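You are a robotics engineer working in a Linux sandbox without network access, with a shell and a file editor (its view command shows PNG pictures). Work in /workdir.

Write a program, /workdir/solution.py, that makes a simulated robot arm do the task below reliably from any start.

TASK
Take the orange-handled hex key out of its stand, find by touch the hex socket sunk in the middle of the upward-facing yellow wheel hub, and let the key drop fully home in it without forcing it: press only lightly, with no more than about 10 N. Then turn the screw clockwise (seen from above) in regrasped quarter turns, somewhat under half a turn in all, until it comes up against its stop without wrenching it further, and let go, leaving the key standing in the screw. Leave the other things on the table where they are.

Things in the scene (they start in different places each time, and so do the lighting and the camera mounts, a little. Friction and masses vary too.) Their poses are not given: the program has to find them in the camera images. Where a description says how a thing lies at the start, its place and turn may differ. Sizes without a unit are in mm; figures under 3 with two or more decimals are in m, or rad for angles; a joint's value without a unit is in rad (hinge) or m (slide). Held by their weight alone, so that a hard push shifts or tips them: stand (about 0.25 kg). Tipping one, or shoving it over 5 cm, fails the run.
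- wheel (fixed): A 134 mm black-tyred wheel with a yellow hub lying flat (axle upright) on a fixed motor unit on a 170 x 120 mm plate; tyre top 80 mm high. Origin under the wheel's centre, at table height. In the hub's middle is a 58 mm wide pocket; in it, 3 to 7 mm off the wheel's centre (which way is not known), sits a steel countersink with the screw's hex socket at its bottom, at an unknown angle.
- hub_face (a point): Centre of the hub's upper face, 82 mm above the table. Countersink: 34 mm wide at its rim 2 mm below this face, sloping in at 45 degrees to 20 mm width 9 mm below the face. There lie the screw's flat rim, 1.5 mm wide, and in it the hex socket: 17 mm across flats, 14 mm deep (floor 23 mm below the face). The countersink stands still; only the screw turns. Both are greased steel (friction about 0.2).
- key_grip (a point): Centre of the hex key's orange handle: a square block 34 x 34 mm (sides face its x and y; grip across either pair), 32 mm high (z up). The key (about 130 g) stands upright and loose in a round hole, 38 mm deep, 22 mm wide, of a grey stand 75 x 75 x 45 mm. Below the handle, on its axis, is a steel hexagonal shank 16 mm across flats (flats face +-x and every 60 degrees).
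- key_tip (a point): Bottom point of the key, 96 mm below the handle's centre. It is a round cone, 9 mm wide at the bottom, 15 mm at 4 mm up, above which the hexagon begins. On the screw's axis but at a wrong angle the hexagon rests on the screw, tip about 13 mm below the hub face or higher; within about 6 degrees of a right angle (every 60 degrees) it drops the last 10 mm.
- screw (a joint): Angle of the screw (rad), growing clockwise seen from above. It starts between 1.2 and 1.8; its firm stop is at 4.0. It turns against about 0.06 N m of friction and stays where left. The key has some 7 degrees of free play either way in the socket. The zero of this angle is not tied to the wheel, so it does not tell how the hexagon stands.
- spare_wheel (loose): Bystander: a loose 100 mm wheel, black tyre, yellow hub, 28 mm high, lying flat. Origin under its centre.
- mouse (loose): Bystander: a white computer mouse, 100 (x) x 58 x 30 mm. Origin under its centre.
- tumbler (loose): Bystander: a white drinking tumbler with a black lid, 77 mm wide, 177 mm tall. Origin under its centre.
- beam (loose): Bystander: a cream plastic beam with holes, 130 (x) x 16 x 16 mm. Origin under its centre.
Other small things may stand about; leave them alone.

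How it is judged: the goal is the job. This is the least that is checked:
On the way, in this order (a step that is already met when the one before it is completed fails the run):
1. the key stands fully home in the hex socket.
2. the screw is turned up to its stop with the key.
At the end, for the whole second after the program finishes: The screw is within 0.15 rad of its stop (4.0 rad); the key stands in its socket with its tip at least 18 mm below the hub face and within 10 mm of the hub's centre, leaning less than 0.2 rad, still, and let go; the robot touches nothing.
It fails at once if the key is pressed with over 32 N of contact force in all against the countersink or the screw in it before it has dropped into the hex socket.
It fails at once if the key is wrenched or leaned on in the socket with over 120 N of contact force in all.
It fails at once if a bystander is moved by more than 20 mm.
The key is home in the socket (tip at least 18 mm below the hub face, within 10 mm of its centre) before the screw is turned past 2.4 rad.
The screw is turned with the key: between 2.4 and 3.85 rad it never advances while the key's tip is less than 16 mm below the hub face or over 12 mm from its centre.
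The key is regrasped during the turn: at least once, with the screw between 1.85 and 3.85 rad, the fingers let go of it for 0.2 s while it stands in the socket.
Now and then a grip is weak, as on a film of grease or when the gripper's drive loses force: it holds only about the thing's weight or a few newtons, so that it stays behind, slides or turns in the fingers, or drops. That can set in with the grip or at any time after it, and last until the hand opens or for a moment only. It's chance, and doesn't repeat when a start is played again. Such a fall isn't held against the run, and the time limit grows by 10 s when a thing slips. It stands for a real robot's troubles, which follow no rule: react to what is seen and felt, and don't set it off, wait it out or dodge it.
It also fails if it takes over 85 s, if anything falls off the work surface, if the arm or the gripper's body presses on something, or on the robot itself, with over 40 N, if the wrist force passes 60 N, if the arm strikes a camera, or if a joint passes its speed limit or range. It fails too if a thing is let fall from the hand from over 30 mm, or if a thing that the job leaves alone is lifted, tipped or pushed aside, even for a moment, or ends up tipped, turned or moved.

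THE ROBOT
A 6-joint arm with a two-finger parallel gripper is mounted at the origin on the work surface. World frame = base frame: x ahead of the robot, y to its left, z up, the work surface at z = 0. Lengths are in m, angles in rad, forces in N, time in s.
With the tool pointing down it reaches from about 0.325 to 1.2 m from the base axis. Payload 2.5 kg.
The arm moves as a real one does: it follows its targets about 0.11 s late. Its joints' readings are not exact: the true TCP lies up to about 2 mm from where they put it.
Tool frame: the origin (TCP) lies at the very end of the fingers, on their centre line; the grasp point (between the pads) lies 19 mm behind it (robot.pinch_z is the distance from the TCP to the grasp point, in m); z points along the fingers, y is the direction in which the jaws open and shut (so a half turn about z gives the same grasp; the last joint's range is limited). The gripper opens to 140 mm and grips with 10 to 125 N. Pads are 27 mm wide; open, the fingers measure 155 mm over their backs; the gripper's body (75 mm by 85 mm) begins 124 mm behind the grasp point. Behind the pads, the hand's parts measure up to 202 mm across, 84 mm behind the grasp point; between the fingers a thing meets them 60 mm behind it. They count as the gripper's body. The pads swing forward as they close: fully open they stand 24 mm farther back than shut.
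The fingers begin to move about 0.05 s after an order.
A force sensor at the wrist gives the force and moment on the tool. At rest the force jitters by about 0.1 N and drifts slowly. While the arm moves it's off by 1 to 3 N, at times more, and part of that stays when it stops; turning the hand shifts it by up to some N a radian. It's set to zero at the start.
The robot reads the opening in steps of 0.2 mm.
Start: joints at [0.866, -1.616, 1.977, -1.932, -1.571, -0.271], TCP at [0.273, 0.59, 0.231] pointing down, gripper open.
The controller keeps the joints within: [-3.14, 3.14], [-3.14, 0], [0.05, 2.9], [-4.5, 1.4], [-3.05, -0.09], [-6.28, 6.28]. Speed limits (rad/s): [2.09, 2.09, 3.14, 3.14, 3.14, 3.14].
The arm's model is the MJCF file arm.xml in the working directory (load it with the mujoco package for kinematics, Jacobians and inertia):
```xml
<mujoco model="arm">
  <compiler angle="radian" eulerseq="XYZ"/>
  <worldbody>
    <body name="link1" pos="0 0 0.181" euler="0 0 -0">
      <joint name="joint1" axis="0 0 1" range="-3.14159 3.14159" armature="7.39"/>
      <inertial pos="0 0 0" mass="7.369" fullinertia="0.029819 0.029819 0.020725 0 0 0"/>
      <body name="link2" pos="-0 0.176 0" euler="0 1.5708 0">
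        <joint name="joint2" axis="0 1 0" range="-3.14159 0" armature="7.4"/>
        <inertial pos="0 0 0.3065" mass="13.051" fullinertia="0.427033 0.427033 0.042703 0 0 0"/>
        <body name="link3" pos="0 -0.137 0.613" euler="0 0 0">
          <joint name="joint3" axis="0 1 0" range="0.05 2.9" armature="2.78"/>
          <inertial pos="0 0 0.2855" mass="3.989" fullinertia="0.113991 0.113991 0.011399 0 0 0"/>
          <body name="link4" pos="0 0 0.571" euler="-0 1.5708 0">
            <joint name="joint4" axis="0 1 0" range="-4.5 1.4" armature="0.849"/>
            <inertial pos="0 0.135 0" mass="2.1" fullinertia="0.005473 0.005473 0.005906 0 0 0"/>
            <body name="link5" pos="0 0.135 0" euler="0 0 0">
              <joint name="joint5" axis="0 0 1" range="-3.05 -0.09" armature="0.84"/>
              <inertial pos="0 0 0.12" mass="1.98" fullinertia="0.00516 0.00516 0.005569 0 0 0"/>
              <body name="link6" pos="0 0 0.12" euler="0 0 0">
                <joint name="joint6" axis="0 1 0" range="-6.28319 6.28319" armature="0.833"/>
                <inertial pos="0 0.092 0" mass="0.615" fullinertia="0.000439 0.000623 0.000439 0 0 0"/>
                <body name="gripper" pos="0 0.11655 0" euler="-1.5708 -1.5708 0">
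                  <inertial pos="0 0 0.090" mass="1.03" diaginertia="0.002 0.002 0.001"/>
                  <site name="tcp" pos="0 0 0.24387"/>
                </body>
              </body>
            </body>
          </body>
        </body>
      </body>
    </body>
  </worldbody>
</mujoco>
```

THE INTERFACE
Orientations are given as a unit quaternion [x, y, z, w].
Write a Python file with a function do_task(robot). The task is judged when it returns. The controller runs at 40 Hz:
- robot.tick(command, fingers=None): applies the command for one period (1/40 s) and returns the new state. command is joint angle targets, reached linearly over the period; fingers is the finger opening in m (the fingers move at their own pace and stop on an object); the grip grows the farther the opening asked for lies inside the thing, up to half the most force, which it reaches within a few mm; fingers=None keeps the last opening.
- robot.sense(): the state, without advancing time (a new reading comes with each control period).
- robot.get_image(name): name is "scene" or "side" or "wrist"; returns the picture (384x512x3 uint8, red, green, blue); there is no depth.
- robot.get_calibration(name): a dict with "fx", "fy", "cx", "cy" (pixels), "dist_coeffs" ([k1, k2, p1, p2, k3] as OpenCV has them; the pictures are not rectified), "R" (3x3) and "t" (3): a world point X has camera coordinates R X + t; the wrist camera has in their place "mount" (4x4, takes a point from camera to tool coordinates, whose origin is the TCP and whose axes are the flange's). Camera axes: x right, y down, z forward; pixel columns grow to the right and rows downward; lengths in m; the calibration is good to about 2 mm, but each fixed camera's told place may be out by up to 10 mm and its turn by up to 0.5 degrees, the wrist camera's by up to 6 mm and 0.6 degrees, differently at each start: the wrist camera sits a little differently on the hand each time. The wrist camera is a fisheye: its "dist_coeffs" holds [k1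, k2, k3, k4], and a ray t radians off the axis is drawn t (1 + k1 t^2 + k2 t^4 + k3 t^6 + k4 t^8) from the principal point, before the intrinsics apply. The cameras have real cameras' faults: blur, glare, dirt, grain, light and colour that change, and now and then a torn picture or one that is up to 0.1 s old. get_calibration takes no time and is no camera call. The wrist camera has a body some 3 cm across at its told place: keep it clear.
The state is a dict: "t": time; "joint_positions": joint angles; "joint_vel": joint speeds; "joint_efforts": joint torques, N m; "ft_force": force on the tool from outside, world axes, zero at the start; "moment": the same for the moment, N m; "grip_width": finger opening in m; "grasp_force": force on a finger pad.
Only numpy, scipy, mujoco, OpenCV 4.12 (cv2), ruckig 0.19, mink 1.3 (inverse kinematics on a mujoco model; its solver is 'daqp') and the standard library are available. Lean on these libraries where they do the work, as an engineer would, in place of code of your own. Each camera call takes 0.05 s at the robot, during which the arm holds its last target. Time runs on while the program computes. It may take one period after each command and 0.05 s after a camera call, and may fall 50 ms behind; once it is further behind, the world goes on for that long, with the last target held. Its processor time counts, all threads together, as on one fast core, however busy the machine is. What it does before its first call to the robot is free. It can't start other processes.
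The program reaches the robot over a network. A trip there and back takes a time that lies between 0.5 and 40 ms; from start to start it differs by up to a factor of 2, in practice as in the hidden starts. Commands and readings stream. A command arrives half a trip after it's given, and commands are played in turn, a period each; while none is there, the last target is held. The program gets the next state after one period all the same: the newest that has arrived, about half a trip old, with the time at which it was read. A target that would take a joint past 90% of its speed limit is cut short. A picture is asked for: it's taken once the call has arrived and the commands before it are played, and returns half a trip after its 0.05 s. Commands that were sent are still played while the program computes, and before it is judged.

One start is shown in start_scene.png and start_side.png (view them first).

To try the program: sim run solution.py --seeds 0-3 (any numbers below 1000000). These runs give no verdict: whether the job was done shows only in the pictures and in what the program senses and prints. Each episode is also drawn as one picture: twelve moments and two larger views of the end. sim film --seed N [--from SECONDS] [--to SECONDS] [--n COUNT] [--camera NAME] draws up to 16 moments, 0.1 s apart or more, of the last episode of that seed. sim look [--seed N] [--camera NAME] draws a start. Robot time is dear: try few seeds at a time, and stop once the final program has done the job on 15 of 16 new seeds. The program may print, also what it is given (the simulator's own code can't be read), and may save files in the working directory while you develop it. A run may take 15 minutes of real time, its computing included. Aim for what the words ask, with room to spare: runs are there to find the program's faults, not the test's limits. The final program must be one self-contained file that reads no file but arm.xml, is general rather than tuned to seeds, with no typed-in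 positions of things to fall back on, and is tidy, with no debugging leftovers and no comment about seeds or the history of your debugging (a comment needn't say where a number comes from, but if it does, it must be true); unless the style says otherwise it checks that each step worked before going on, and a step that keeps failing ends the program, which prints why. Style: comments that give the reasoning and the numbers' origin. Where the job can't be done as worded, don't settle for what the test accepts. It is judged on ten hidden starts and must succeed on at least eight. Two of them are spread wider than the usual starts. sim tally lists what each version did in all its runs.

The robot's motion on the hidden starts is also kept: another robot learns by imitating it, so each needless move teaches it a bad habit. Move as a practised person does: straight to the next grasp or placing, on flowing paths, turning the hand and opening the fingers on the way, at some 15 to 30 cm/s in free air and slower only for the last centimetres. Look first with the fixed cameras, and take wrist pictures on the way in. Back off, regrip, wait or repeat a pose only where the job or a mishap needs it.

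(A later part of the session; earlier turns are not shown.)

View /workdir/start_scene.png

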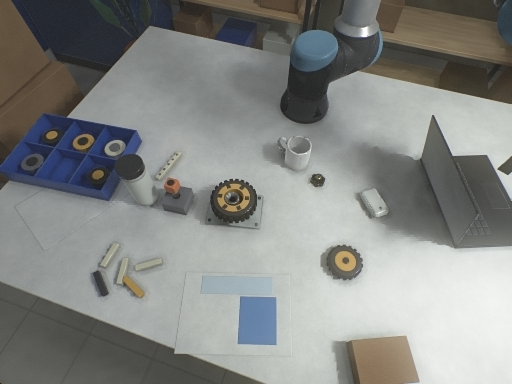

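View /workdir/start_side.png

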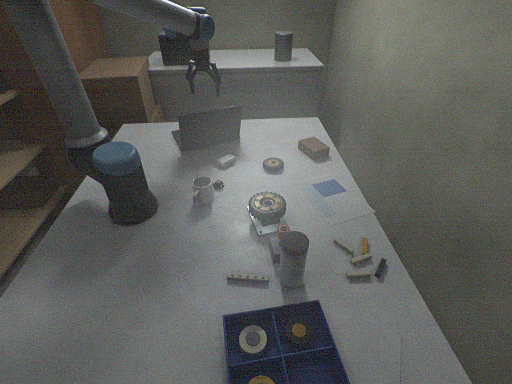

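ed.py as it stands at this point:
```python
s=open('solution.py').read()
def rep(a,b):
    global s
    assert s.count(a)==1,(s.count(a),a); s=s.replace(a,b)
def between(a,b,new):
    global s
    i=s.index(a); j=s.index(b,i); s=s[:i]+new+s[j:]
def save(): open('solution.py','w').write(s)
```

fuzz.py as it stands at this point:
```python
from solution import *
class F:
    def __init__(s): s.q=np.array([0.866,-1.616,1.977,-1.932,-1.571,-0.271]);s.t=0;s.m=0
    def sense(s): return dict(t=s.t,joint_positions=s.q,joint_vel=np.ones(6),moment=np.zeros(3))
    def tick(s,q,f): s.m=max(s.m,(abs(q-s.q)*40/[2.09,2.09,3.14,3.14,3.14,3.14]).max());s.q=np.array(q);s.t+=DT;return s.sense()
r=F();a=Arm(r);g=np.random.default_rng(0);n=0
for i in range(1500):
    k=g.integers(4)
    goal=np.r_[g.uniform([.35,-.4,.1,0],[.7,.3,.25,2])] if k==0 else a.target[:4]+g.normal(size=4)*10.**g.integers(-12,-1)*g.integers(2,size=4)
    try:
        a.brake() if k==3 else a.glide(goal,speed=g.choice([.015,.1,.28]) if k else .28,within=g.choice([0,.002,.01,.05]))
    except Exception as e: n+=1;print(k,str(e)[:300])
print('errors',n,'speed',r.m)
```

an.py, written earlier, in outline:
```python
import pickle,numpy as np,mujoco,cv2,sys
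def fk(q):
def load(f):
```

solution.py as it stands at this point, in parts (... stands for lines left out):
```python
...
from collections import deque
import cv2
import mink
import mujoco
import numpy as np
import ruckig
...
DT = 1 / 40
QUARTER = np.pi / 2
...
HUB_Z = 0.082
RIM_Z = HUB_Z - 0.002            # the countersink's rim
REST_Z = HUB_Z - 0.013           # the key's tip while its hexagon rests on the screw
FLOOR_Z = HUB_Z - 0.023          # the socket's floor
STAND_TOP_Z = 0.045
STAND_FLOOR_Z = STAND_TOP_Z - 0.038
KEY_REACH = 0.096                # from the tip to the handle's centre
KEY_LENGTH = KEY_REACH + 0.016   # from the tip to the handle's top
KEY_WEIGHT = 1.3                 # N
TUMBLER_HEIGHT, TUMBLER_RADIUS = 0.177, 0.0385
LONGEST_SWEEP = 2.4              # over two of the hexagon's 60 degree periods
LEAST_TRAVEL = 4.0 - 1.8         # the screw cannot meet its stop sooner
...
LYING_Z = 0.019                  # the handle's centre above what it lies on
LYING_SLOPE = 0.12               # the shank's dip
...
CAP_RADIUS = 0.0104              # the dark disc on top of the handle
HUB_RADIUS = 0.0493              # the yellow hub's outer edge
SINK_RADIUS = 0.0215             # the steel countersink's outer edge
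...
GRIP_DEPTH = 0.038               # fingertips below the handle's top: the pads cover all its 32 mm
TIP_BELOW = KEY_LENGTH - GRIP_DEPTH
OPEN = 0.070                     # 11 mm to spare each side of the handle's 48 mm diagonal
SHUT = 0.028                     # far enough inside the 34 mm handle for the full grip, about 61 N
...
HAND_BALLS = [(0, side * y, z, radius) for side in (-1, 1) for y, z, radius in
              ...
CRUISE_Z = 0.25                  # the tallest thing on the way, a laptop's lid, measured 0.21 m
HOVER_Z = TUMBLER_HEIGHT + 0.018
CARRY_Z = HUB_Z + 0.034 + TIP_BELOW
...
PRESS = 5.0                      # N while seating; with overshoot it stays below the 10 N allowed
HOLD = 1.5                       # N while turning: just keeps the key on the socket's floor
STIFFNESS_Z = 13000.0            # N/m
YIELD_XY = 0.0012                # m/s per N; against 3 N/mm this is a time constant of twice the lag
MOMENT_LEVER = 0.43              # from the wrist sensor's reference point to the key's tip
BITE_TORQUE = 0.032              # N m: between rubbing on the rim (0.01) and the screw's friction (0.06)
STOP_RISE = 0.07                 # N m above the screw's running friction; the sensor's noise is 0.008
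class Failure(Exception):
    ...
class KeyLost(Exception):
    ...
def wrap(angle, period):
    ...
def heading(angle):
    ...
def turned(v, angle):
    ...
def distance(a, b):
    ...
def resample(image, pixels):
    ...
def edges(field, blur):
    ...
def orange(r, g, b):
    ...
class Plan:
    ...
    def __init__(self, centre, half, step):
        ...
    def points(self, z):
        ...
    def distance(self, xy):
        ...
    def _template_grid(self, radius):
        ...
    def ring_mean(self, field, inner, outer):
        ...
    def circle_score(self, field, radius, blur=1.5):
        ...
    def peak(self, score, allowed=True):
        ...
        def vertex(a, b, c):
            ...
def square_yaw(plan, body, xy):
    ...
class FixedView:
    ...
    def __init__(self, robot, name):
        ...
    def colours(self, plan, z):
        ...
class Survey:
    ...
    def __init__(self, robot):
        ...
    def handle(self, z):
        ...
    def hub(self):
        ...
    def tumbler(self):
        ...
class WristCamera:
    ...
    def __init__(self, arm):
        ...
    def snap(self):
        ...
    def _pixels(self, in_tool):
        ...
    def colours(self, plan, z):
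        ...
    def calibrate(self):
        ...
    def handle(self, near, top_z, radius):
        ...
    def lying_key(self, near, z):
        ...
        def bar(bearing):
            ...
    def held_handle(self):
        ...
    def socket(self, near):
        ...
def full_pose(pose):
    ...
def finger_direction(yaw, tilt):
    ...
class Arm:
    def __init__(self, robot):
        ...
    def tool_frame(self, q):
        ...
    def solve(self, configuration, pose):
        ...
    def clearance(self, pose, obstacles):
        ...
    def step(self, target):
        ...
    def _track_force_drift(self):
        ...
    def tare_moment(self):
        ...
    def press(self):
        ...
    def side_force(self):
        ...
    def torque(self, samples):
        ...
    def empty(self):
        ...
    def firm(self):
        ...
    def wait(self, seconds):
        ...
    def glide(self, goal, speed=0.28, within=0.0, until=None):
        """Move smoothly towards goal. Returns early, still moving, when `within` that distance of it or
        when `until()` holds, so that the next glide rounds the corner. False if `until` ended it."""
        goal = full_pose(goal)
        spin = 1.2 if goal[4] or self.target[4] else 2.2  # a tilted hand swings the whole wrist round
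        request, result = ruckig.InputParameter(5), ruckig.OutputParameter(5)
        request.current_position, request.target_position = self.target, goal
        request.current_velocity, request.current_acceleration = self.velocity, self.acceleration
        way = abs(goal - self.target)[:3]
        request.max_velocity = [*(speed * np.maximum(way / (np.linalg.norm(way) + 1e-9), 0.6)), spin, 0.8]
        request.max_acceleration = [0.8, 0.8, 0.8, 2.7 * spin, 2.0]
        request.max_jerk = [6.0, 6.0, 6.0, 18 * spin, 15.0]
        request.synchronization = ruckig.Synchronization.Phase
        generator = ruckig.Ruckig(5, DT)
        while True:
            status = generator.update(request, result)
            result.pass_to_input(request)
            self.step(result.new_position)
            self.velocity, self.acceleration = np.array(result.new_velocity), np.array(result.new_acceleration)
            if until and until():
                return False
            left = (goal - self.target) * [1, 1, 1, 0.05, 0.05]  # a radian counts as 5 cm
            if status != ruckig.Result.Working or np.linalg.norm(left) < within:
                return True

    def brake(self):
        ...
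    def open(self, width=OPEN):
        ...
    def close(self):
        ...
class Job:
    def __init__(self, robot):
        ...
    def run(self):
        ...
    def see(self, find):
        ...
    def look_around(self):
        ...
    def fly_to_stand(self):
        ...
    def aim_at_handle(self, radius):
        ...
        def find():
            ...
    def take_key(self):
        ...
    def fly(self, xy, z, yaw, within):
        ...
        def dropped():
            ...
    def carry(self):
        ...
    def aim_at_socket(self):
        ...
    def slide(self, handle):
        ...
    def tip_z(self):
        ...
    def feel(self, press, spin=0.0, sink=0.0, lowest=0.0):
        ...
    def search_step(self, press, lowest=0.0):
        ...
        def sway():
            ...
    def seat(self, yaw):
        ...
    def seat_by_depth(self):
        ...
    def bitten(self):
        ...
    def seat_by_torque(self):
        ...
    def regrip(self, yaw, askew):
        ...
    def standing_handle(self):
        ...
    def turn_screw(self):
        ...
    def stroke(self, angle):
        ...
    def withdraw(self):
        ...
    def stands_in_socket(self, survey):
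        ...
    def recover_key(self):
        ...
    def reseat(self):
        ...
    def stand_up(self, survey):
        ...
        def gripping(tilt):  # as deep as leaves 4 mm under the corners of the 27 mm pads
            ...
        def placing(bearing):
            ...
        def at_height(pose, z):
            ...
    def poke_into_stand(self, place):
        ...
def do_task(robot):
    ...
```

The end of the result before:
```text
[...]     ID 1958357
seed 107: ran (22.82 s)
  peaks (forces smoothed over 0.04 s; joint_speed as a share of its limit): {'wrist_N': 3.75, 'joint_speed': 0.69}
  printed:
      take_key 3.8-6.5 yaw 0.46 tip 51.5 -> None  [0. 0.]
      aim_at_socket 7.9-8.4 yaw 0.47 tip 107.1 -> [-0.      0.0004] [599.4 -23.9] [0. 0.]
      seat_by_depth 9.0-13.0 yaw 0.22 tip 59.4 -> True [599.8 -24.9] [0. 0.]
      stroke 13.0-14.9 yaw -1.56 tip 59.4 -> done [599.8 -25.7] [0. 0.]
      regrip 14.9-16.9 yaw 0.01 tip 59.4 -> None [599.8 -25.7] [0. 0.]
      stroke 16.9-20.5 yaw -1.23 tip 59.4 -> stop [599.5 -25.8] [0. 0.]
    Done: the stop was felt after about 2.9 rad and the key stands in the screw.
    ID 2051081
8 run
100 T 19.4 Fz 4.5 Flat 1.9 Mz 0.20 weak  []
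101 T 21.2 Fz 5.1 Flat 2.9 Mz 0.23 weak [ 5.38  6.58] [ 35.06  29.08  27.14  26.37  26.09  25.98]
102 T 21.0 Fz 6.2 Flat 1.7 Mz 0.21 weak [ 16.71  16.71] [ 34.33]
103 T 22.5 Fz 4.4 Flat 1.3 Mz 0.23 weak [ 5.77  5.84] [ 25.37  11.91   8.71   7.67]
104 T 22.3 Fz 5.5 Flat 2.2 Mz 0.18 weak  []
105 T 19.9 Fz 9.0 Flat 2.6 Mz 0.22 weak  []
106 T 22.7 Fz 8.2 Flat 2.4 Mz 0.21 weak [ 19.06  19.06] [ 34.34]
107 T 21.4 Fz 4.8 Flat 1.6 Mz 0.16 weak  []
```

```bash
cd /workdir; python - <<'E'
from ed import *
rep('''        request.current_position, request.target_position = self.target, goal
        request.current_velocity, request.current_acceleration = self.velocity, self.acceleration
''','''        # Rounded, because ruckig fails on leftovers of 1e-16 in a move of no length.
        request.current_position, request.target_position = self.target.round(7), goal.round(7)
        request.current_velocity, request.current_acceleration = self.velocity.round(6), self.acceleration.round(6)
''')
save()
E
python fuzz.py | tail -8; python - <<'E'
from an import *
import solution as S
class R:
    def __init__(s,d): s.d=d
    def get_calibration(s,n): return s.d['cal'][n]
    def get_image(s,n): return [p for p in s.d['pics'] if p['name']==n][0]['im']
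for s in range(100,108):
    o=load(f'data/dev_s{s}.pkl');v=S.Survey(R(o['d']));print(s,v.handle(.103),v.hub(),v.tumbler(),o['p'][o['t']>6,2].max())
o=load('data/dev_s100.pkl');V=np.gradient(o['p'][:,:3],o['t'],axis=0)
plot(o,0,20,[('speed',np.linalg.norm(V,axis=1)),('xy',o['p'][:,:2]),('z',o['p'][:,2]),('yaw',o['p'][:,3]),('Fz',o['ft_force'][:,2]+1.3),('Mz',o['moment'][:,2]),('w',o['grip_width']*1e3)])
E
grep drawn last.log
```

View /workdir/m1.png

```text
errors 0 speed 0.8307084213361261
100 (array([ 0.45, -0.17]), np.float32(0.8269508)) (array([ 0.68,  0.01]), np.float32(1.0864102)) [ 0.59 -0.29] 190.07023783261357
101 (array([ 0.55, -0.15]), np.float32(0.79965454)) (array([ 0.53,  0.08]), np.float32(0.8510617)) [ 0.64 -0.29] 189.88656711967315
102 (array([ 0.36, -0.25]), np.float32(0.7010614)) (array([ 0.42, -0.06]), np.float32(0.78461814)) [ 0.65 -0.36] 189.89011870572133
103 (array([ 0.51, -0.29]), np.float32(0.5972221)) (array([ 0.52,  0.13]), np.float32(0.6587135)) [ 0.63 -0.34] 190.01084613468973
104 (array([ 0.57, -0.37]), np.float32(0.898615)) (array([ 0.52,  0.04]), np.float32(0.8169828)) [ 0.56 -0.23] 281.0206594639796
105 (array([ 0.49, -0.30]), np.float32(0.87726414)) (array([ 0.57,  0.01]), np.float32(1.0570542)) [ 0.60 -0.34] 189.96663023275315
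106 (array([ 0.45, -0.18]), np.float32(1.0356278)) (array([ 0.51,  0.08]), np.float32(1.1590762)) [ 0.61 -0.31] 189.94646558678417
107 (array([ 0.48, -0.34]), np.float32(0.91781723)) (array([ 0.60, -0.03]), np.float32(1.0814679)) [ 0.66 -0.32] 190.01645506738666
seed 100 drawn, picture: /workdir/pics/film_76_100.png
seed 101 drawn, picture: /workdir/pics/film_76_101.png
seed 102 drawn, picture: /workdir/pics/film_76_102.png
seed 103 drawn, picture: /workdir/pics/film_76_103.png
seed 104 drawn, picture: /workdir/pics/film_76_104.png
seed 105 drawn, picture: /workdir/pics/film_76_105.png
seed 106 drawn, picture: /workdir/pics/film_76_106.png
seed 107 drawn, picture: /workdir/pics/film_76_107.png
```

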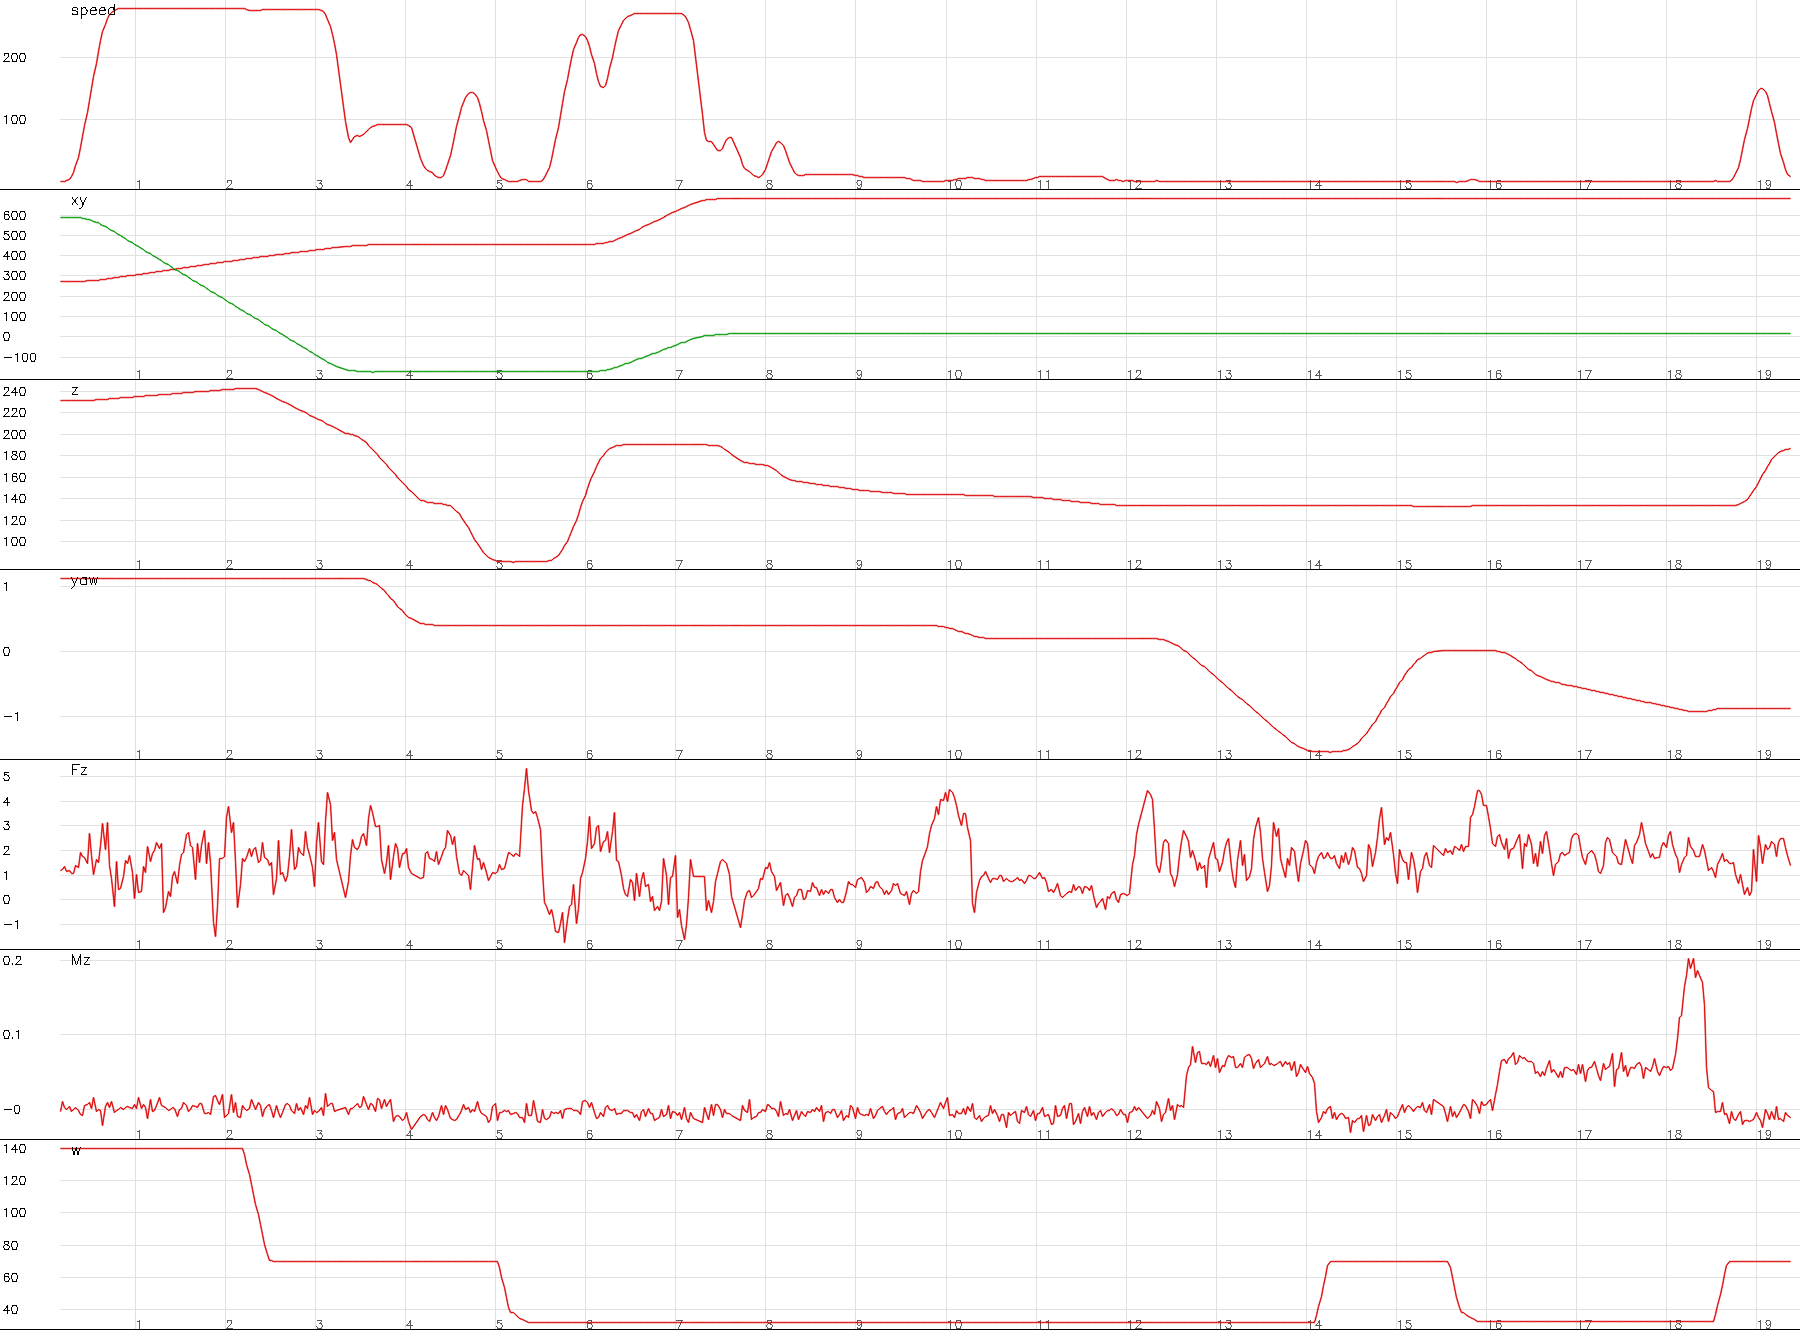

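View /workdir/pics/film_76_104.png

```bash
cd /workdir; sed -n '/^class Arm/,$p' solution.py
```

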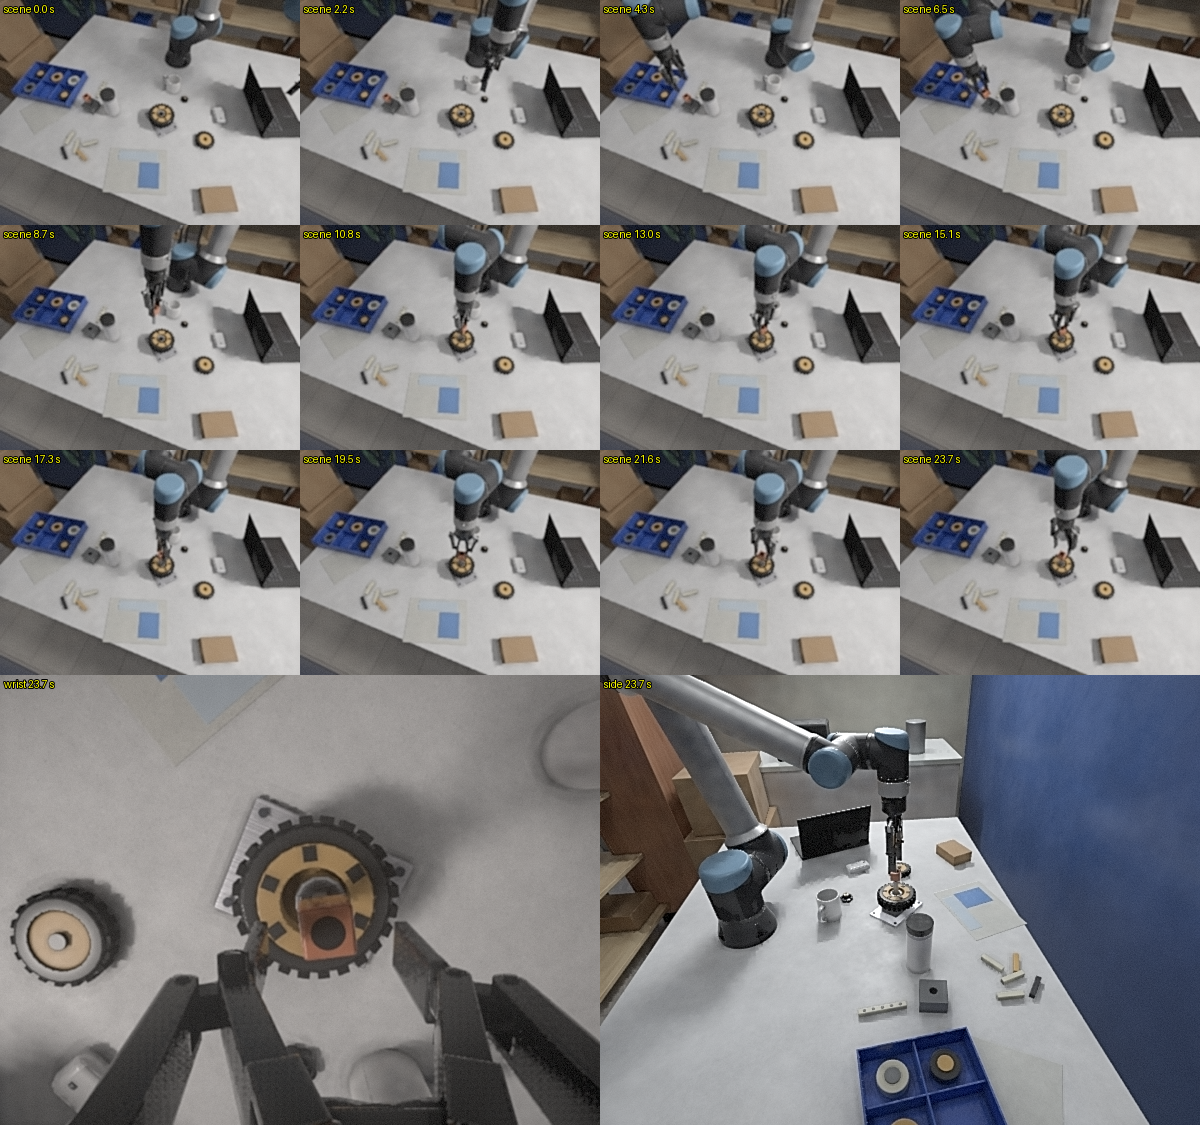

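```text
class Arm:
    def __init__(self, robot):
        self.model = mujoco.MjModel.from_xml_path("arm.xml")
        self.data = mujoco.MjData(self.model)
        self.ik = mink.Configuration(self.model)
        self.ik_task = mink.FrameTask("tcp", "site", position_cost=1.0, orientation_cost=1.0)
        self.robot = robot
        self.state = robot.sense()
        self.ik.update(self.state["joint_positions"])
        frame = self.tool_frame(self.state["joint_positions"])
        self.target = np.r_[frame[:3, 3], np.arctan2(frame[1, 0], frame[0, 0]), 0.0]
        self.pose = self.target.copy()
        self.velocity, self.acceleration = np.zeros(5), np.zeros(5)
        self.fingers = None
        self.force_drift = 0.0
        self.moments, self.moment_zero = deque([np.zeros(3)], maxlen=8), np.zeros(3)

    def tool_frame(self, q):
        self.data.qpos[:] = q
        mujoco.mj_kinematics(self.model, self.data)
        frame = np.eye(4)
        frame[:3, :3], frame[:3, 3] = self.data.site_xmat[0].reshape(3, 3), self.data.site_xpos[0]
        return frame

    def solve(self, configuration, pose):
        """Move a mink configuration to a pose near the one it has."""
        rotation = (mink.SO3.from_z_radians(pose[3]) @ mink.SO3.from_x_radians(np.pi)
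                    @ mink.SO3.from_y_radians(pose[4]))
        self.ik_task.set_target(mink.SE3.from_rotation_and_translation(rotation, pose[:3]))
        for _ in range(2):
            change = mink.solve_ik(configuration, [self.ik_task], 1.0, "daqp", damping=1e-6, limits=[])
            configuration.integrate_inplace(change, 1.0)

    def clearance(self, pose, obstacles):
        """Least gap at a pose between hand and wrist, as balls, and upright cylinders (xy, radius, height).
        Minus infinity where the arm cannot take the pose with ease."""
        if np.linalg.norm(pose[:2] - 0.36 * finger_direction(*pose[3:])[:2]) < 0.33:  # the wrist's inner reach
            return -np.inf
        trial = mink.Configuration(self.model, self.ik.q)
        for waypoint in np.linspace(self.target, pose, 10):
            self.solve(trial, waypoint)
        low, high = self.model.jnt_range.T
        if np.any(trial.q < low + 0.15) or np.any(trial.q > high - 0.15):
            return -np.inf
        frame = self.tool_frame(trial.q)
        balls = [(frame[:3, :3] @ centre + frame[:3, 3], radius) for *centre, radius in HAND_BALLS]
        balls += [(self.data.body(name).xpos, 0.07) for name in ("link4", "link5", "link6")]
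        return min(np.hypot(max(distance(centre[:2], xy) - width, 0), max(centre[2] - height, 0)) - radius
                   for centre, radius in balls for xy, width, height in obstacles)

    def step(self, target):
        """Command a pose for one period and take the new readings."""
        self.target = full_pose(target)
        self.velocity, self.acceleration = np.zeros(5), np.zeros(5)
        self.solve(self.ik, self.target)
        self.state = self.robot.tick(self.ik.q, self.fingers)
        frame = self.tool_frame(self.state["joint_positions"])
        lag = wrap(np.arctan2(frame[1, 0], frame[0, 0]) - self.target[3], 2 * np.pi)
        self.pose = np.r_[frame[:3, 3], self.target[3] + lag]
        self.moments.append(self.state["moment"])
        self._track_force_drift()

    def _track_force_drift(self):
        """The wrist sensor is quick, but its zero shifts with travel and turning. While the arm all but
        stands, the joint torques less gravity give the same force without a shift: lean on them slowly."""
        if np.abs(self.state["joint_vel"][:5]).max() > 0.04:
            return
        self.data.qpos[:] = self.state["joint_positions"]
        mujoco.mj_forward(self.model, self.data)
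        jacobian = np.zeros((6, 6))
        mujoco.mj_jacSite(self.model, self.data, jacobian[:3], jacobian[3:], 0)
        wrench = np.linalg.solve(jacobian.T, self.data.qfrc_bias - self.state["joint_efforts"])
        self.force_drift += 0.05 * np.clip(self.state["ft_force"][2] - wrench[2] - self.force_drift, -1.5, 1.5)

    def tare_moment(self):
        self.moment_zero = np.mean(self.moments, axis=0)

    @property
    def press(self):
        """Upward force on the held key from whatever it stands on."""
        return self.state["ft_force"][2] - self.force_drift + KEY_WEIGHT

    @property
    def side_force(self):
        """Sideways force at the key's tip, from the moment: on its long lever it is the finer sensor."""
        moment = self.state["moment"] - self.moment_zero
        return np.array([-moment[1], moment[0]]) / MOMENT_LEVER

    def torque(self, samples):
        """Resistance to clockwise turning, averaged over the last few readings."""
        return np.mean(list(self.moments)[-samples:], axis=0)[2] - self.moment_zero[2]

    @property
    def empty(self):
        return self.state["grip_width"] < SHUT + 0.002

    @property
    def firm(self):
        """Full pad force, and the handle square in the fingers (they then read 32 mm)."""
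        return self.state["grasp_force"] > 50 and SHUT + 0.002 <= self.state["grip_width"] < 0.035

    def wait(self, seconds):
        for _ in range(round(seconds / DT)):
            self.step(self.target)

    def glide(self, goal, speed=0.28, within=0.0, until=None):
        """Move smoothly towards goal. Returns early, still moving, when `within` that distance of it or
        when `until()` holds, so that the next glide rounds the corner. False if `until` ended it."""
        goal = full_pose(goal)
        spin = 1.2 if goal[4] or self.target[4] else 2.2  # a tilted hand swings the whole wrist round
        request, result = ruckig.InputParameter(5), ruckig.OutputParameter(5)
        # Rounded, because ruckig fails on leftovers of 1e-16 in a move of no length.
        request.current_position, request.target_position = self.target.round(7), goal.round(7)
        request.current_velocity, request.current_acceleration = self.velocity.round(6), self.acceleration.round(6)
        way = abs(goal - self.target)[:3]
        request.max_velocity = [*(speed * np.maximum(way / (np.linalg.norm(way) + 1e-9), 0.6)), spin, 0.8]
        request.max_acceleration = [0.8, 0.8, 0.8, 2.7 * spin, 2.0]
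        request.max_jerk = [6.0, 6.0, 6.0, 18 * spin, 15.0]
        request.synchronization = ruckig.Synchronization.Phase
        generator = ruckig.Ruckig(5, DT)
        while True:
            status = generator.update(request, result)
            result.pass_to_input(request)
            self.step(result.new_position)
            self.velocity, self.acceleration = np.array(result.new_velocity), np.array(result.new_acceleration)
            if until and until():
                return False
            left = (goal - self.target) * [1, 1, 1, 0.05, 0.05]  # a radian counts as 5 cm
            if status != ruckig.Result.Working or np.linalg.norm(left) < within:
                return True

    def brake(self):
        """Come to rest over a little more than the stopping distance."""
        self.glide(self.target + self.velocity * (0.08 + np.linalg.norm(self.velocity[:3]) / 1.6))

    def open(self, width=OPEN):
        """Open, and return once the pads are clear of the handle."""
        self.fingers = width
        self.wait(0.15)

    def close(self):
        """Close on the handle. The pads swing forward as they shut and at full speed would knock the key
        down with some 14 N, so the last millimetres go slowly. Tares the moment before they touch."""
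        self.fingers = 0.038
        for _ in range(20):
            self.step(self.target)
            if self.state["grip_width"] < 0.052:
                break
        self.tare_moment()
        for width in np.linspace(0.037, SHUT, 8):
            self.fingers = width
            self.step(self.target + [0, 0, 0.00003, 0, 0])  # rise with the last of the swing
        self.wait(0.075)


# ---------------------------------------------------------------------------------------------
# The job.
# ---------------------------------------------------------------------------------------------

class Job:
    def __init__(self, robot):
        self.arm = Arm(robot)
        self.camera = WristCamera(self.arm)
        self.stand = self.hub = self.tumbler = None
        self.untouched = True               # the key still stands as it was found, upright in its hole
        self.lean = 0.0                     # how far ahead of its tip the gripped key's top is
        self.axis = self.seen_axis = None   # the socket's axis: refined by touch, and as it was seen
        self.offset = np.zeros(2)           # the key's axis beside the tool's, turning with the hand
        self.in_transit = deque(maxlen=5)   # height steps that the lagging arm has not yet made
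        self.trusted = True                 # the key has not moved in the fingers, so its depth is known
        self.swept = 0.0                    # how far the hand has turned in search of the hexagon
        self.travel = 0.0                   # the most that the screw can have been turned

    def run(self):
        self.look_around()
        self.fly_to_stand()
        in_socket = False
        for _ in range(3):
            try:
                if in_socket:
                    self.reseat()
                else:
                    self.take_key()
                    self.seat(self.carry())
                self.turn_screw()
                self.withdraw()
                return
            except KeyLost as loss:
                print(f"The key was lost {loss}.")
                in_socket = self.recover_key()
        raise Failure("the key was lost three times")

    def see(self, find):
        """Result of `find` on a wrist picture; a torn or smeared one is taken again."""
        for _ in range(3):
            self.camera.snap()
            found = find()
            if found is not None:
                return found
            self.arm.brake()
        return None

    # ----- Fetching the key -----

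    def look_around(self):
        for _ in range(3):
            survey = Survey(self.arm.robot)
            self.stand, key_score = survey.handle(STAND_FLOOR_Z + KEY_REACH)
            self.hub, hub_score = survey.hub()
            if key_score > 0.25 and hub_score > 0.4:  # clutter scored up to 0.21 and 0.34, the things 0.65 or more
                self.tumbler = survey.tumbler()
                return
        raise Failure("the fixed cameras do not show both the key and the hub")

    def fly_to_stand(self):
        """One arc to above the key. Beside the tumbler, the hand turns its narrow side towards it, so that
        the turn onto the handle (45 degrees at most) cannot bring a knuckle against it."""
        arm = self.arm
        yaw = np.clip(arm.target[3], 1.0, 2.5)  # leaves the last joint room for the search and the turns
        beside = self.tumbler - self.stand
        if np.linalg.norm(beside) < 0.16:
            yaw += wrap(np.arctan2(beside[1], beside[0]) - yaw, np.pi)
        arm.glide([*self.stand, CRUISE_Z, yaw], within=0.3)
        arm.fingers = OPEN
        arm.glide([*self.stand, HOVER_Z, yaw], within=0.012)

    def aim_at_handle(self, radius):
        """From a wrist picture: the place of the handle's top and the nearest yaw square to it."""
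        def find():
            self.camera.calibrate()
            return self.camera.handle(self.stand, STAND_FLOOR_Z + KEY_LENGTH, radius)

        found = self.see(find)
        if found is None:
            raise KeyLost("from its stand")
        if self.untouched:
            self.stand = found[0]
        return found[0], self.arm.target[3] + wrap(found[1] - self.arm.target[3], QUARTER)

    def take_key(self):
        """Grip the handle and pull the key out; returns on the way up, with the tip leaving the hole."""
        arm = self.arm
        top_z = STAND_FLOOR_Z + KEY_LENGTH
        grip_z = top_z - GRIP_DEPTH
        xy, yaw = self.aim_at_handle(0.04)
        arm.glide([*xy, top_z + 0.016, yaw], within=0.003)
        for _ in range(4):
            xy, yaw = self.aim_at_handle(0.03)
            if distance(xy, arm.target[:2]) > 0.006:  # line up before the pads pass the handle
                arm.glide([*xy, arm.target[2], yaw], within=0.002)
            arm.glide([*xy, grip_z, yaw], speed=0.15)
            # After a mishap the key leans in its hole, about a point 91 mm below its top. Jaws centred on
            # the hole take out the sideways part of that; the fore-and-aft part stays in the grip.
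            ahead, aside = turned(xy - self.stand, -yaw)
            self.lean = np.clip(ahead, -0.015, 0.015) * KEY_LENGTH / 0.091
            if abs(aside) > 0.002:
                xy = xy - turned([0, np.clip(aside, -0.013, 0.013)], yaw)
                arm.glide([*xy, grip_z, yaw])
            arm.close()
            self.untouched = False
            if arm.firm and arm.glide([*xy, CARRY_Z, yaw], within=0.04, until=lambda: not arm.firm):
                return
            print("The grip gave way over the stand; gripping again.")
            arm.brake()
            if not arm.empty:  # hand the key back down into its hole; it may have slid, so feel for the floor
                arm.wait(0.1)
                if arm.target[2] > grip_z + 0.015:
                    arm.glide([*xy, grip_z + 0.015, yaw], speed=0.015, until=lambda: arm.press > 4)
            arm.open()
            arm.wait(0.2)
        raise Failure("the key keeps slipping out of the fingers at the stand")

    def fly(self, xy, z, yaw, within):
        """A glide with the key in hand, watching the grip."""
        def dropped():
            self.trusted &= self.arm.firm
            return self.arm.empty

        if not self.arm.glide([*xy, z, yaw], within=within, until=dropped):
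            raise KeyLost("from the hand")

    def carry(self):
        """Bring the key over the hub; returns the hand's yaw."""
        yaw, self.trusted = self.arm.target[3], True
        if min(distance(p, self.tumbler) for p in np.linspace(self.stand, self.hub, 50)) < 0.09:
            over = TUMBLER_HEIGHT + 0.03 + TIP_BELOW
            self.fly(self.arm.target[:2], over, yaw, 0.02)
            self.fly(self.hub, over, yaw, 0.03)
        self.fly(self.hub, CARRY_Z, yaw, 0.01)
        return yaw

    def aim_at_socket(self):
        """Find the socket's axis on the way down. A picture taken on the move may be stale, so two in a row
        must agree. Returns where the handle appears in the hand, or None if it could not be made out."""
        arm, camera = self.arm, self.camera
        self.axis = handle = None
        for _ in range(4):
            earlier, self.axis = self.axis, self.see(lambda: camera.socket(self.hub))
            if arm.empty:
                raise KeyLost("over the hub")
            if self.axis is None:
                raise Failure("the wrist camera does not show the countersink")
            seen = camera.held_handle()
            handle = handle if seen is None else seen
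< truncated lines 305-360 >
...andle)
            self.trusted &= arm.firm and not slide
            if handle is not None:  # the jaws centre the key, so what is seen sideways is the camera's error
                self.axis = self.axis - turned([0, handle[1]], yaw)
            self.seen_axis, self.offset = self.axis, np.array([-self.lean, 0.0])
            start = min(HUB_Z + TIP_BELOW + slide, arm.target[2])  # from here on the tip could touch
            arm.glide([*(self.axis - turned(self.offset, yaw)), start, yaw], speed=0.1, until=lambda: arm.press > 6)
            arm.tare_moment()
            self.in_transit.clear()
            self.swept = 0.0
            if self.trusted and self.seat_by_depth():
                now = self.see(self.camera.held_handle)
                if now is not None and distance(now, handle) < 0.0012:  # else the depth was the key's sliding
                    return
            if self.swept < LONGEST_SWEEP:
                print("The key may have moved in the fingers; feeling for the screw's friction.")
                self.trusted = False
                if self.seat_by_torque():
                    self.regrip(arm.target[3], askew=0.03)
                    return
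            print("The key has not dropped; lifting it for another look.")
            self.fly(arm.target[:2], CARRY_Z, arm.target[3], 0.02)
            self.fly(self.hub, CARRY_Z, yaw, 0.002)
        raise Failure("the key does not go home in the socket")

    def seat_by_depth(self):
        """Press lightly and turn until the hexagon drops in, then follow it down. True on the floor."""
        arm = self.arm
        touched, stuck = False, 0.0
        while arm.firm and self.tip_z > FLOOR_Z - 0.003 and stuck < 0.6 and self.swept < LONGEST_SWEEP:
            bearing = arm.press > 2.5
            touched |= bearing or np.linalg.norm(arm.side_force) > 1.0
            commanded = arm.target[2] - TIP_BELOW
            if self.tip_z < FLOOR_Z + 0.003 and bearing:
                return True
            if self.tip_z < REST_Z - 0.0012:  # in the socket: down to near the floor, keeping off the flanks
                stuck += DT * bearing
                self.feel(PRESS, spin=np.clip(-5 * arm.torque(4), -0.2, 0.2),
                          sink=0.009 * (commanded > FLOOR_Z + 0.0012))
            elif touched and self.bitten():  # the flanks have caught: ease off, or the screw would turn
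                stuck += DT
                self.feel(PRESS, spin=-0.2)
            elif bearing:
                self.search_step(PRESS)
            elif touched or commanded < REST_Z + 0.0008:
                self.feel(PRESS)
            else:  # a touch peaks at about 1.2 N per mm/s, and the tip reaches the screw's rim 4 mm above rest
                self.feel(PRESS, sink=0.012 if commanded > REST_Z + 0.005 else 0.007)
        self.trusted &= arm.firm
        return False

    def bitten(self):
        """Whether the screw's friction has just set in. The sensor's zero shifts as the hand turns, so
        between bites it is made to follow the reading."""
        torque = self.arm.torque(3)
        if torque < BITE_TORQUE:
            self.arm.moment_zero[2] += 0.03 * torque
        return torque >= BITE_TORQUE

    def seat_by_torque(self):
        """Seating with a grip that slides, where the hand's depth says nothing. Turn whenever the key's
        weight is borne and follow it down when it is not. True when the screw's friction has been felt
        twice, with the key eased off the flanks and pressed down in between."""
        arm = self.arm
        press, lowest = 3.5, FLOOR_Z + TIP_BELOW - 0.02
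        bites, bite_at, borne, pause = 0, 0.0, 0.0, 0.0
        for _ in range(round(20 / DT)):
            if arm.empty:
                raise KeyLost("in the countersink")
            borne = borne + DT if arm.press > 0.9 * KEY_WEIGHT else 0.0
            if borne <= pause:
                self.feel(press, sink=0.005 * (borne == 0), lowest=lowest)
            elif bites == 2:
                return True
            elif self.bitten():
                bites, borne, pause, bite_at = bites + 1, 0.0, 0.2, self.swept
                self.travel += 0.1
                for _ in range(10):
                    self.feel(press, spin=-0.5, lowest=lowest)
            elif self.swept > LONGEST_SWEEP:
                break
            else:
                if bites and self.swept > bite_at + 0.35:  # more than the free play: that was no bite
                    bites = 0
                pause = 0.0
                self.search_step(press, lowest)
        return False

    def regrip(self, yaw, askew):
        """Let go of the key, which its weight holds on the socket's floor, and take it again near the given
        yaw. The hand stays on the socket's axis, so closing sets a leaning key upright; a twist of up to
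        `askew` is also left to the pads."""
        arm = self.arm
        arm.open()
        self.offset = np.zeros(2)
        arm.glide([*self.axis, FLOOR_Z + TIP_BELOW, yaw], speed=0.15)
        found = self.see(self.standing_handle)
        twist = 0.0 if found is None else wrap(found[1] - yaw, QUARTER)
        if abs(twist) > askew:
            arm.glide(arm.target + [0, 0, 0, twist, 0])
        arm.close()
        if arm.empty:
            raise KeyLost("from the socket")
        self.in_transit.clear()

    def standing_handle(self):
        return self.camera.handle(self.axis, FLOOR_Z + KEY_LENGTH, 0.02)

    # ----- Turning the screw -----

    def turn_screw(self):
        arm, angle = self.arm, QUARTER
        for _ in range(10):
            before = self.travel
            outcome = self.stroke(angle)
            if outcome == "stop":
                return
            angle -= self.travel - before
            if outcome != "done":
                print(f"The turn was cut short ({outcome}); gripping again.")
            askew = 0.3 if outcome == "done" else 0.03  # after a slip the screw may be at its stop
            if outcome == "done" or angle < 0.3:
                self.regrip(arm.target[3] + QUARTER, askew)
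                angle = QUARTER
            else:
                self.regrip(arm.target[3], askew)
            if self.travel > 5:
                break
        raise Failure("the screw does not come up against its stop")

    def stroke(self, angle):
        """Take up the free play, then turn the screw clockwise by `angle` or until its stop is felt."""
        arm = self.arm
        start, lowest = arm.target[3], arm.target[2] - 0.001
        end, free, friction = start - angle - 0.3, True, 0.06
        # The stop measured 3.5 N m/rad stiff. Met at 0.3 rad/s, the arm's lag adds about 0.1 N m.
        spin, brisk, creep, ramp = 0.0, 1.2, 0.3, 3.5
        while (left := arm.target[3] - end) > 1e-6:
            if not arm.firm:
                return "slipped"
            torque = arm.torque(2)
            if torque > friction + STOP_RISE:
                # Take back half the lag and halt. The stop keeps pushing back; a jolt does not.
                self.feel(HOLD, spin=(arm.target[3] - arm.pose[3]) / DT / 2, lowest=lowest)
                for _ in range(5):
                    self.feel(HOLD, lowest=lowest)
                if arm.firm and arm.torque(3) > friction + STOP_RISE / 2:
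                    for _ in range(4):  # unwind, so that the key does not spring when it is let go
                        self.feel(HOLD, spin=-0.5, lowest=lowest)
                    return "stop" if self.travel > LEAST_TRAVEL - 0.3 else "jammed"
                spin = 0.0
                continue
            if not free:
                friction += 0.03 * (torque - friction)
            elif torque > BITE_TORQUE:
                play = np.clip(start - arm.pose[3] - 0.05, 0, 0.3)
                end, free = start - play - angle, False
                self.travel -= play
                continue
            clear = max(LEAST_TRAVEL - 0.15 - self.travel, 0)  # seating may have nudged the screw
            spin = min(spin + ramp * DT, brisk, np.sqrt(creep ** 2 + 2 * ramp * clear),
                       np.sqrt(2 * ramp * left), left / DT)
            self.travel += spin * DT
            self.feel(HOLD, spin=spin, lowest=lowest)
        for _ in range(2):  # the arm catches up
            self.feel(HOLD, lowest=lowest)
        return "done"

    def withdraw(self):
        """Let go, lift the fingers clear of the handle and see that the key still stands."""
        arm = self.arm
        arm.open()
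        arm.glide(arm.target + [0, 0, GRIP_DEPTH + 0.015, 0, 0], speed=0.2)
        arm.wait(0.1)
        if self.see(self.standing_handle) is None and not self.stands_in_socket(Survey(arm.robot)):
            raise KeyLost("from the socket")
        print(f"Done: the stop was felt after about {self.travel:.1f} rad and the key stands in the screw.")

    def stands_in_socket(self, survey):
        xy, score = survey.handle(FLOOR_Z + KEY_REACH)
        return score > 0.25 and distance(xy, self.hub) < 0.025

    # ----- A fallen key -----

    def recover_key(self):
        """Find the key and bring the hand above it, first putting it back in its stand if it has fallen over.
        True if it stands in the socket instead."""
        arm = self.arm
        for _ in range(3):
            arm.brake()
            arm.open()
            arm.glide([*arm.target[:2], CRUISE_Z, *arm.target[3:]], within=0.05)
            arm.glide([*arm.target[:2], CRUISE_Z, arm.target[3]])
            survey = Survey(arm.robot)
            if self.stands_in_socket(survey):
                arm.glide([*self.hub, HOVER_Z, arm.target[3]])
                return True
            if distance(survey.handle(STAND_FLOOR_Z + KEY_REACH)[0], self.stand) < 0.03 or self.stand_up(survey):
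                self.fly_to_stand()
                return False
        raise Failure("the fallen key cannot be picked up")

    def reseat(self):
        """Take a key that stands in the socket, or perhaps only on the screw's rim, and make sure it is home."""
        arm = self.arm
        found = self.see(lambda: self.camera.handle(self.hub, FLOOR_Z + KEY_LENGTH, 0.035))
        if found is None:
            raise Failure("the key is on the hub but not upright")
        self.axis = self.seen_axis = found[0] if self.seen_axis is None else self.seen_axis
        yaw = arm.target[3] + wrap(found[1] - arm.target[3], QUARTER)
        arm.glide([*self.axis, HOVER_Z, yaw], within=0.003)
        self.regrip(yaw, askew=0.03)
        self.swept = 0.0
        if not self.seat_by_torque():
            raise Failure("the key does not go home in the socket")
        self.regrip(arm.target[3], askew=0.03)

    def stand_up(self, survey):
        """Grip the lying key with the hand leaning back over its handle, swing it upright and put it in the
        stand. The hand's lean then takes only what is left of the quarter turn. True if all went well."""
        arm = self.arm
        ground, rough = HUB_Z, survey.handle(HUB_Z + LYING_Z)[0]
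        if distance(rough, self.hub) > 0.067:  # it is not on the wheel
            ground, rough = 0.0, survey.handle(LYING_Z)[0]
        arm.glide([*rough, HOVER_Z, arm.target[3]])
        arm.wait(0.2)
        found = self.see(lambda: self.camera.lying_key(rough, ground + LYING_Z))
        if found is None:
            raise Failure("the fallen key is not to be seen lying flat")
        centre, yaw = np.r_[found[0], ground + LYING_Z], wrap(found[1], 2 * np.pi)
        fixed = [(self.hub, 0.067, HUB_Z), (self.tumbler, TUMBLER_RADIUS + 0.015, TUMBLER_HEIGHT)]

        def gripping(tilt):  # as deep as leaves 4 mm under the corners of the 27 mm pads
            depth = (LYING_Z - 0.004 - 0.0135 * np.sin(tilt)) / np.cos(tilt)
            return np.r_[centre + depth * finger_direction(yaw, tilt), yaw, tilt]

        beside = fixed[bool(ground):] + [(self.stand, 0.045, STAND_TOP_Z)]
        grip = next((pose for pose in map(gripping, (0.7, 0.5, 0.3)) if arm.clearance(pose, beside) > 0), None)
        if grip is None:
            raise Failure("the fallen key lies where the hand has no room")
        depth, tilt = distance(grip[:3], centre), grip[4] - QUARTER + LYING_SLOPE

        def placing(bearing):
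            handle = np.r_[self.stand, STAND_TOP_Z - 0.02 + KEY_REACH]
            return np.r_[handle + depth * finger_direction(bearing, tilt), bearing, tilt]

        bearings = sorted(np.linspace(-np.pi, np.pi, 13), key=lambda bearing: abs(bearing - yaw))
        place = next((pose for pose in map(placing, bearings) if arm.clearance(pose, fixed) > 0.02), None)
        if place is None:
            raise Failure("there is no room to stand the fallen key up")

        def at_height(pose, z):
            return np.r_[pose[:2], z, pose[3:]]

        arm.glide(at_height(grip, HOVER_Z), within=0.01)
        arm.glide(at_height(grip, grip[2] + 0.04), within=0.005, until=lambda: arm.press > 12)
        arm.glide(grip, speed=0.025, until=lambda: arm.press > 6)
        arm.close()
        if not arm.firm:
            return False
        over = TUMBLER_HEIGHT + KEY_LENGTH
        for pose, within in ((at_height(grip, over), 0.08), (at_height(place, over), 0.01),
                             (at_height(place, place[2] + 0.035), 0.0)):
            if not arm.glide(pose, within=within, until=lambda: arm.empty):
                return False
        self.poke_into_stand(place)
        arm.open()
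        arm.glide(arm.target - np.r_[0.05 * finger_direction(*place[3:]), 0, 0], within=0.01)
        arm.glide(at_height(arm.target, CRUISE_Z), within=0.05)
        return True

    def poke_into_stand(self, place):
        """Feel the tip 20 mm into the hole. The jaws fix it sideways, so it is mostly off fore or aft. The cone
        finds the hole from 6 mm but the hexagon only passes within 2 mm, so a blocked key is moved in circles."""
        arm = self.arm
        for shift in (0.0, 0.012, -0.012):
            arm.glide(place + np.r_[shift * heading(place[3]), 0.025, 0, 0])
            arm.wait(0.2)
            zero, blocked = arm.state["ft_force"], 0.0
            while blocked < 3.0:
                if arm.target[2] < place[2] or arm.empty:
                    return
                force = arm.state["ft_force"] - zero
                sideways, sink = YIELD_XY * force[:2], 0.0003 * (3 - force[2])
                if force[2] > 1:
                    blocked += DT
                    sideways += min(0.013, 0.013 * blocked) * heading(5 * blocked)  # a radius of 2.6 mm
                else:
                    sink = 0.005 if arm.target[2] > place[2] + 0.013 else 0.012
                arm.step(arm.target + np.r_[sideways, -sink, 0, 0] * DT)
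            arm.glide(np.r_[arm.target[:2], place[2] + 0.025, place[3:]])
        raise Failure("the key does not go back into its stand")


def do_task(robot):
    job = Job(robot)
    try:
        job.run()
    except Failure as failure:
        job.arm.brake()
        print(f"Gave up: {failure}.")
```

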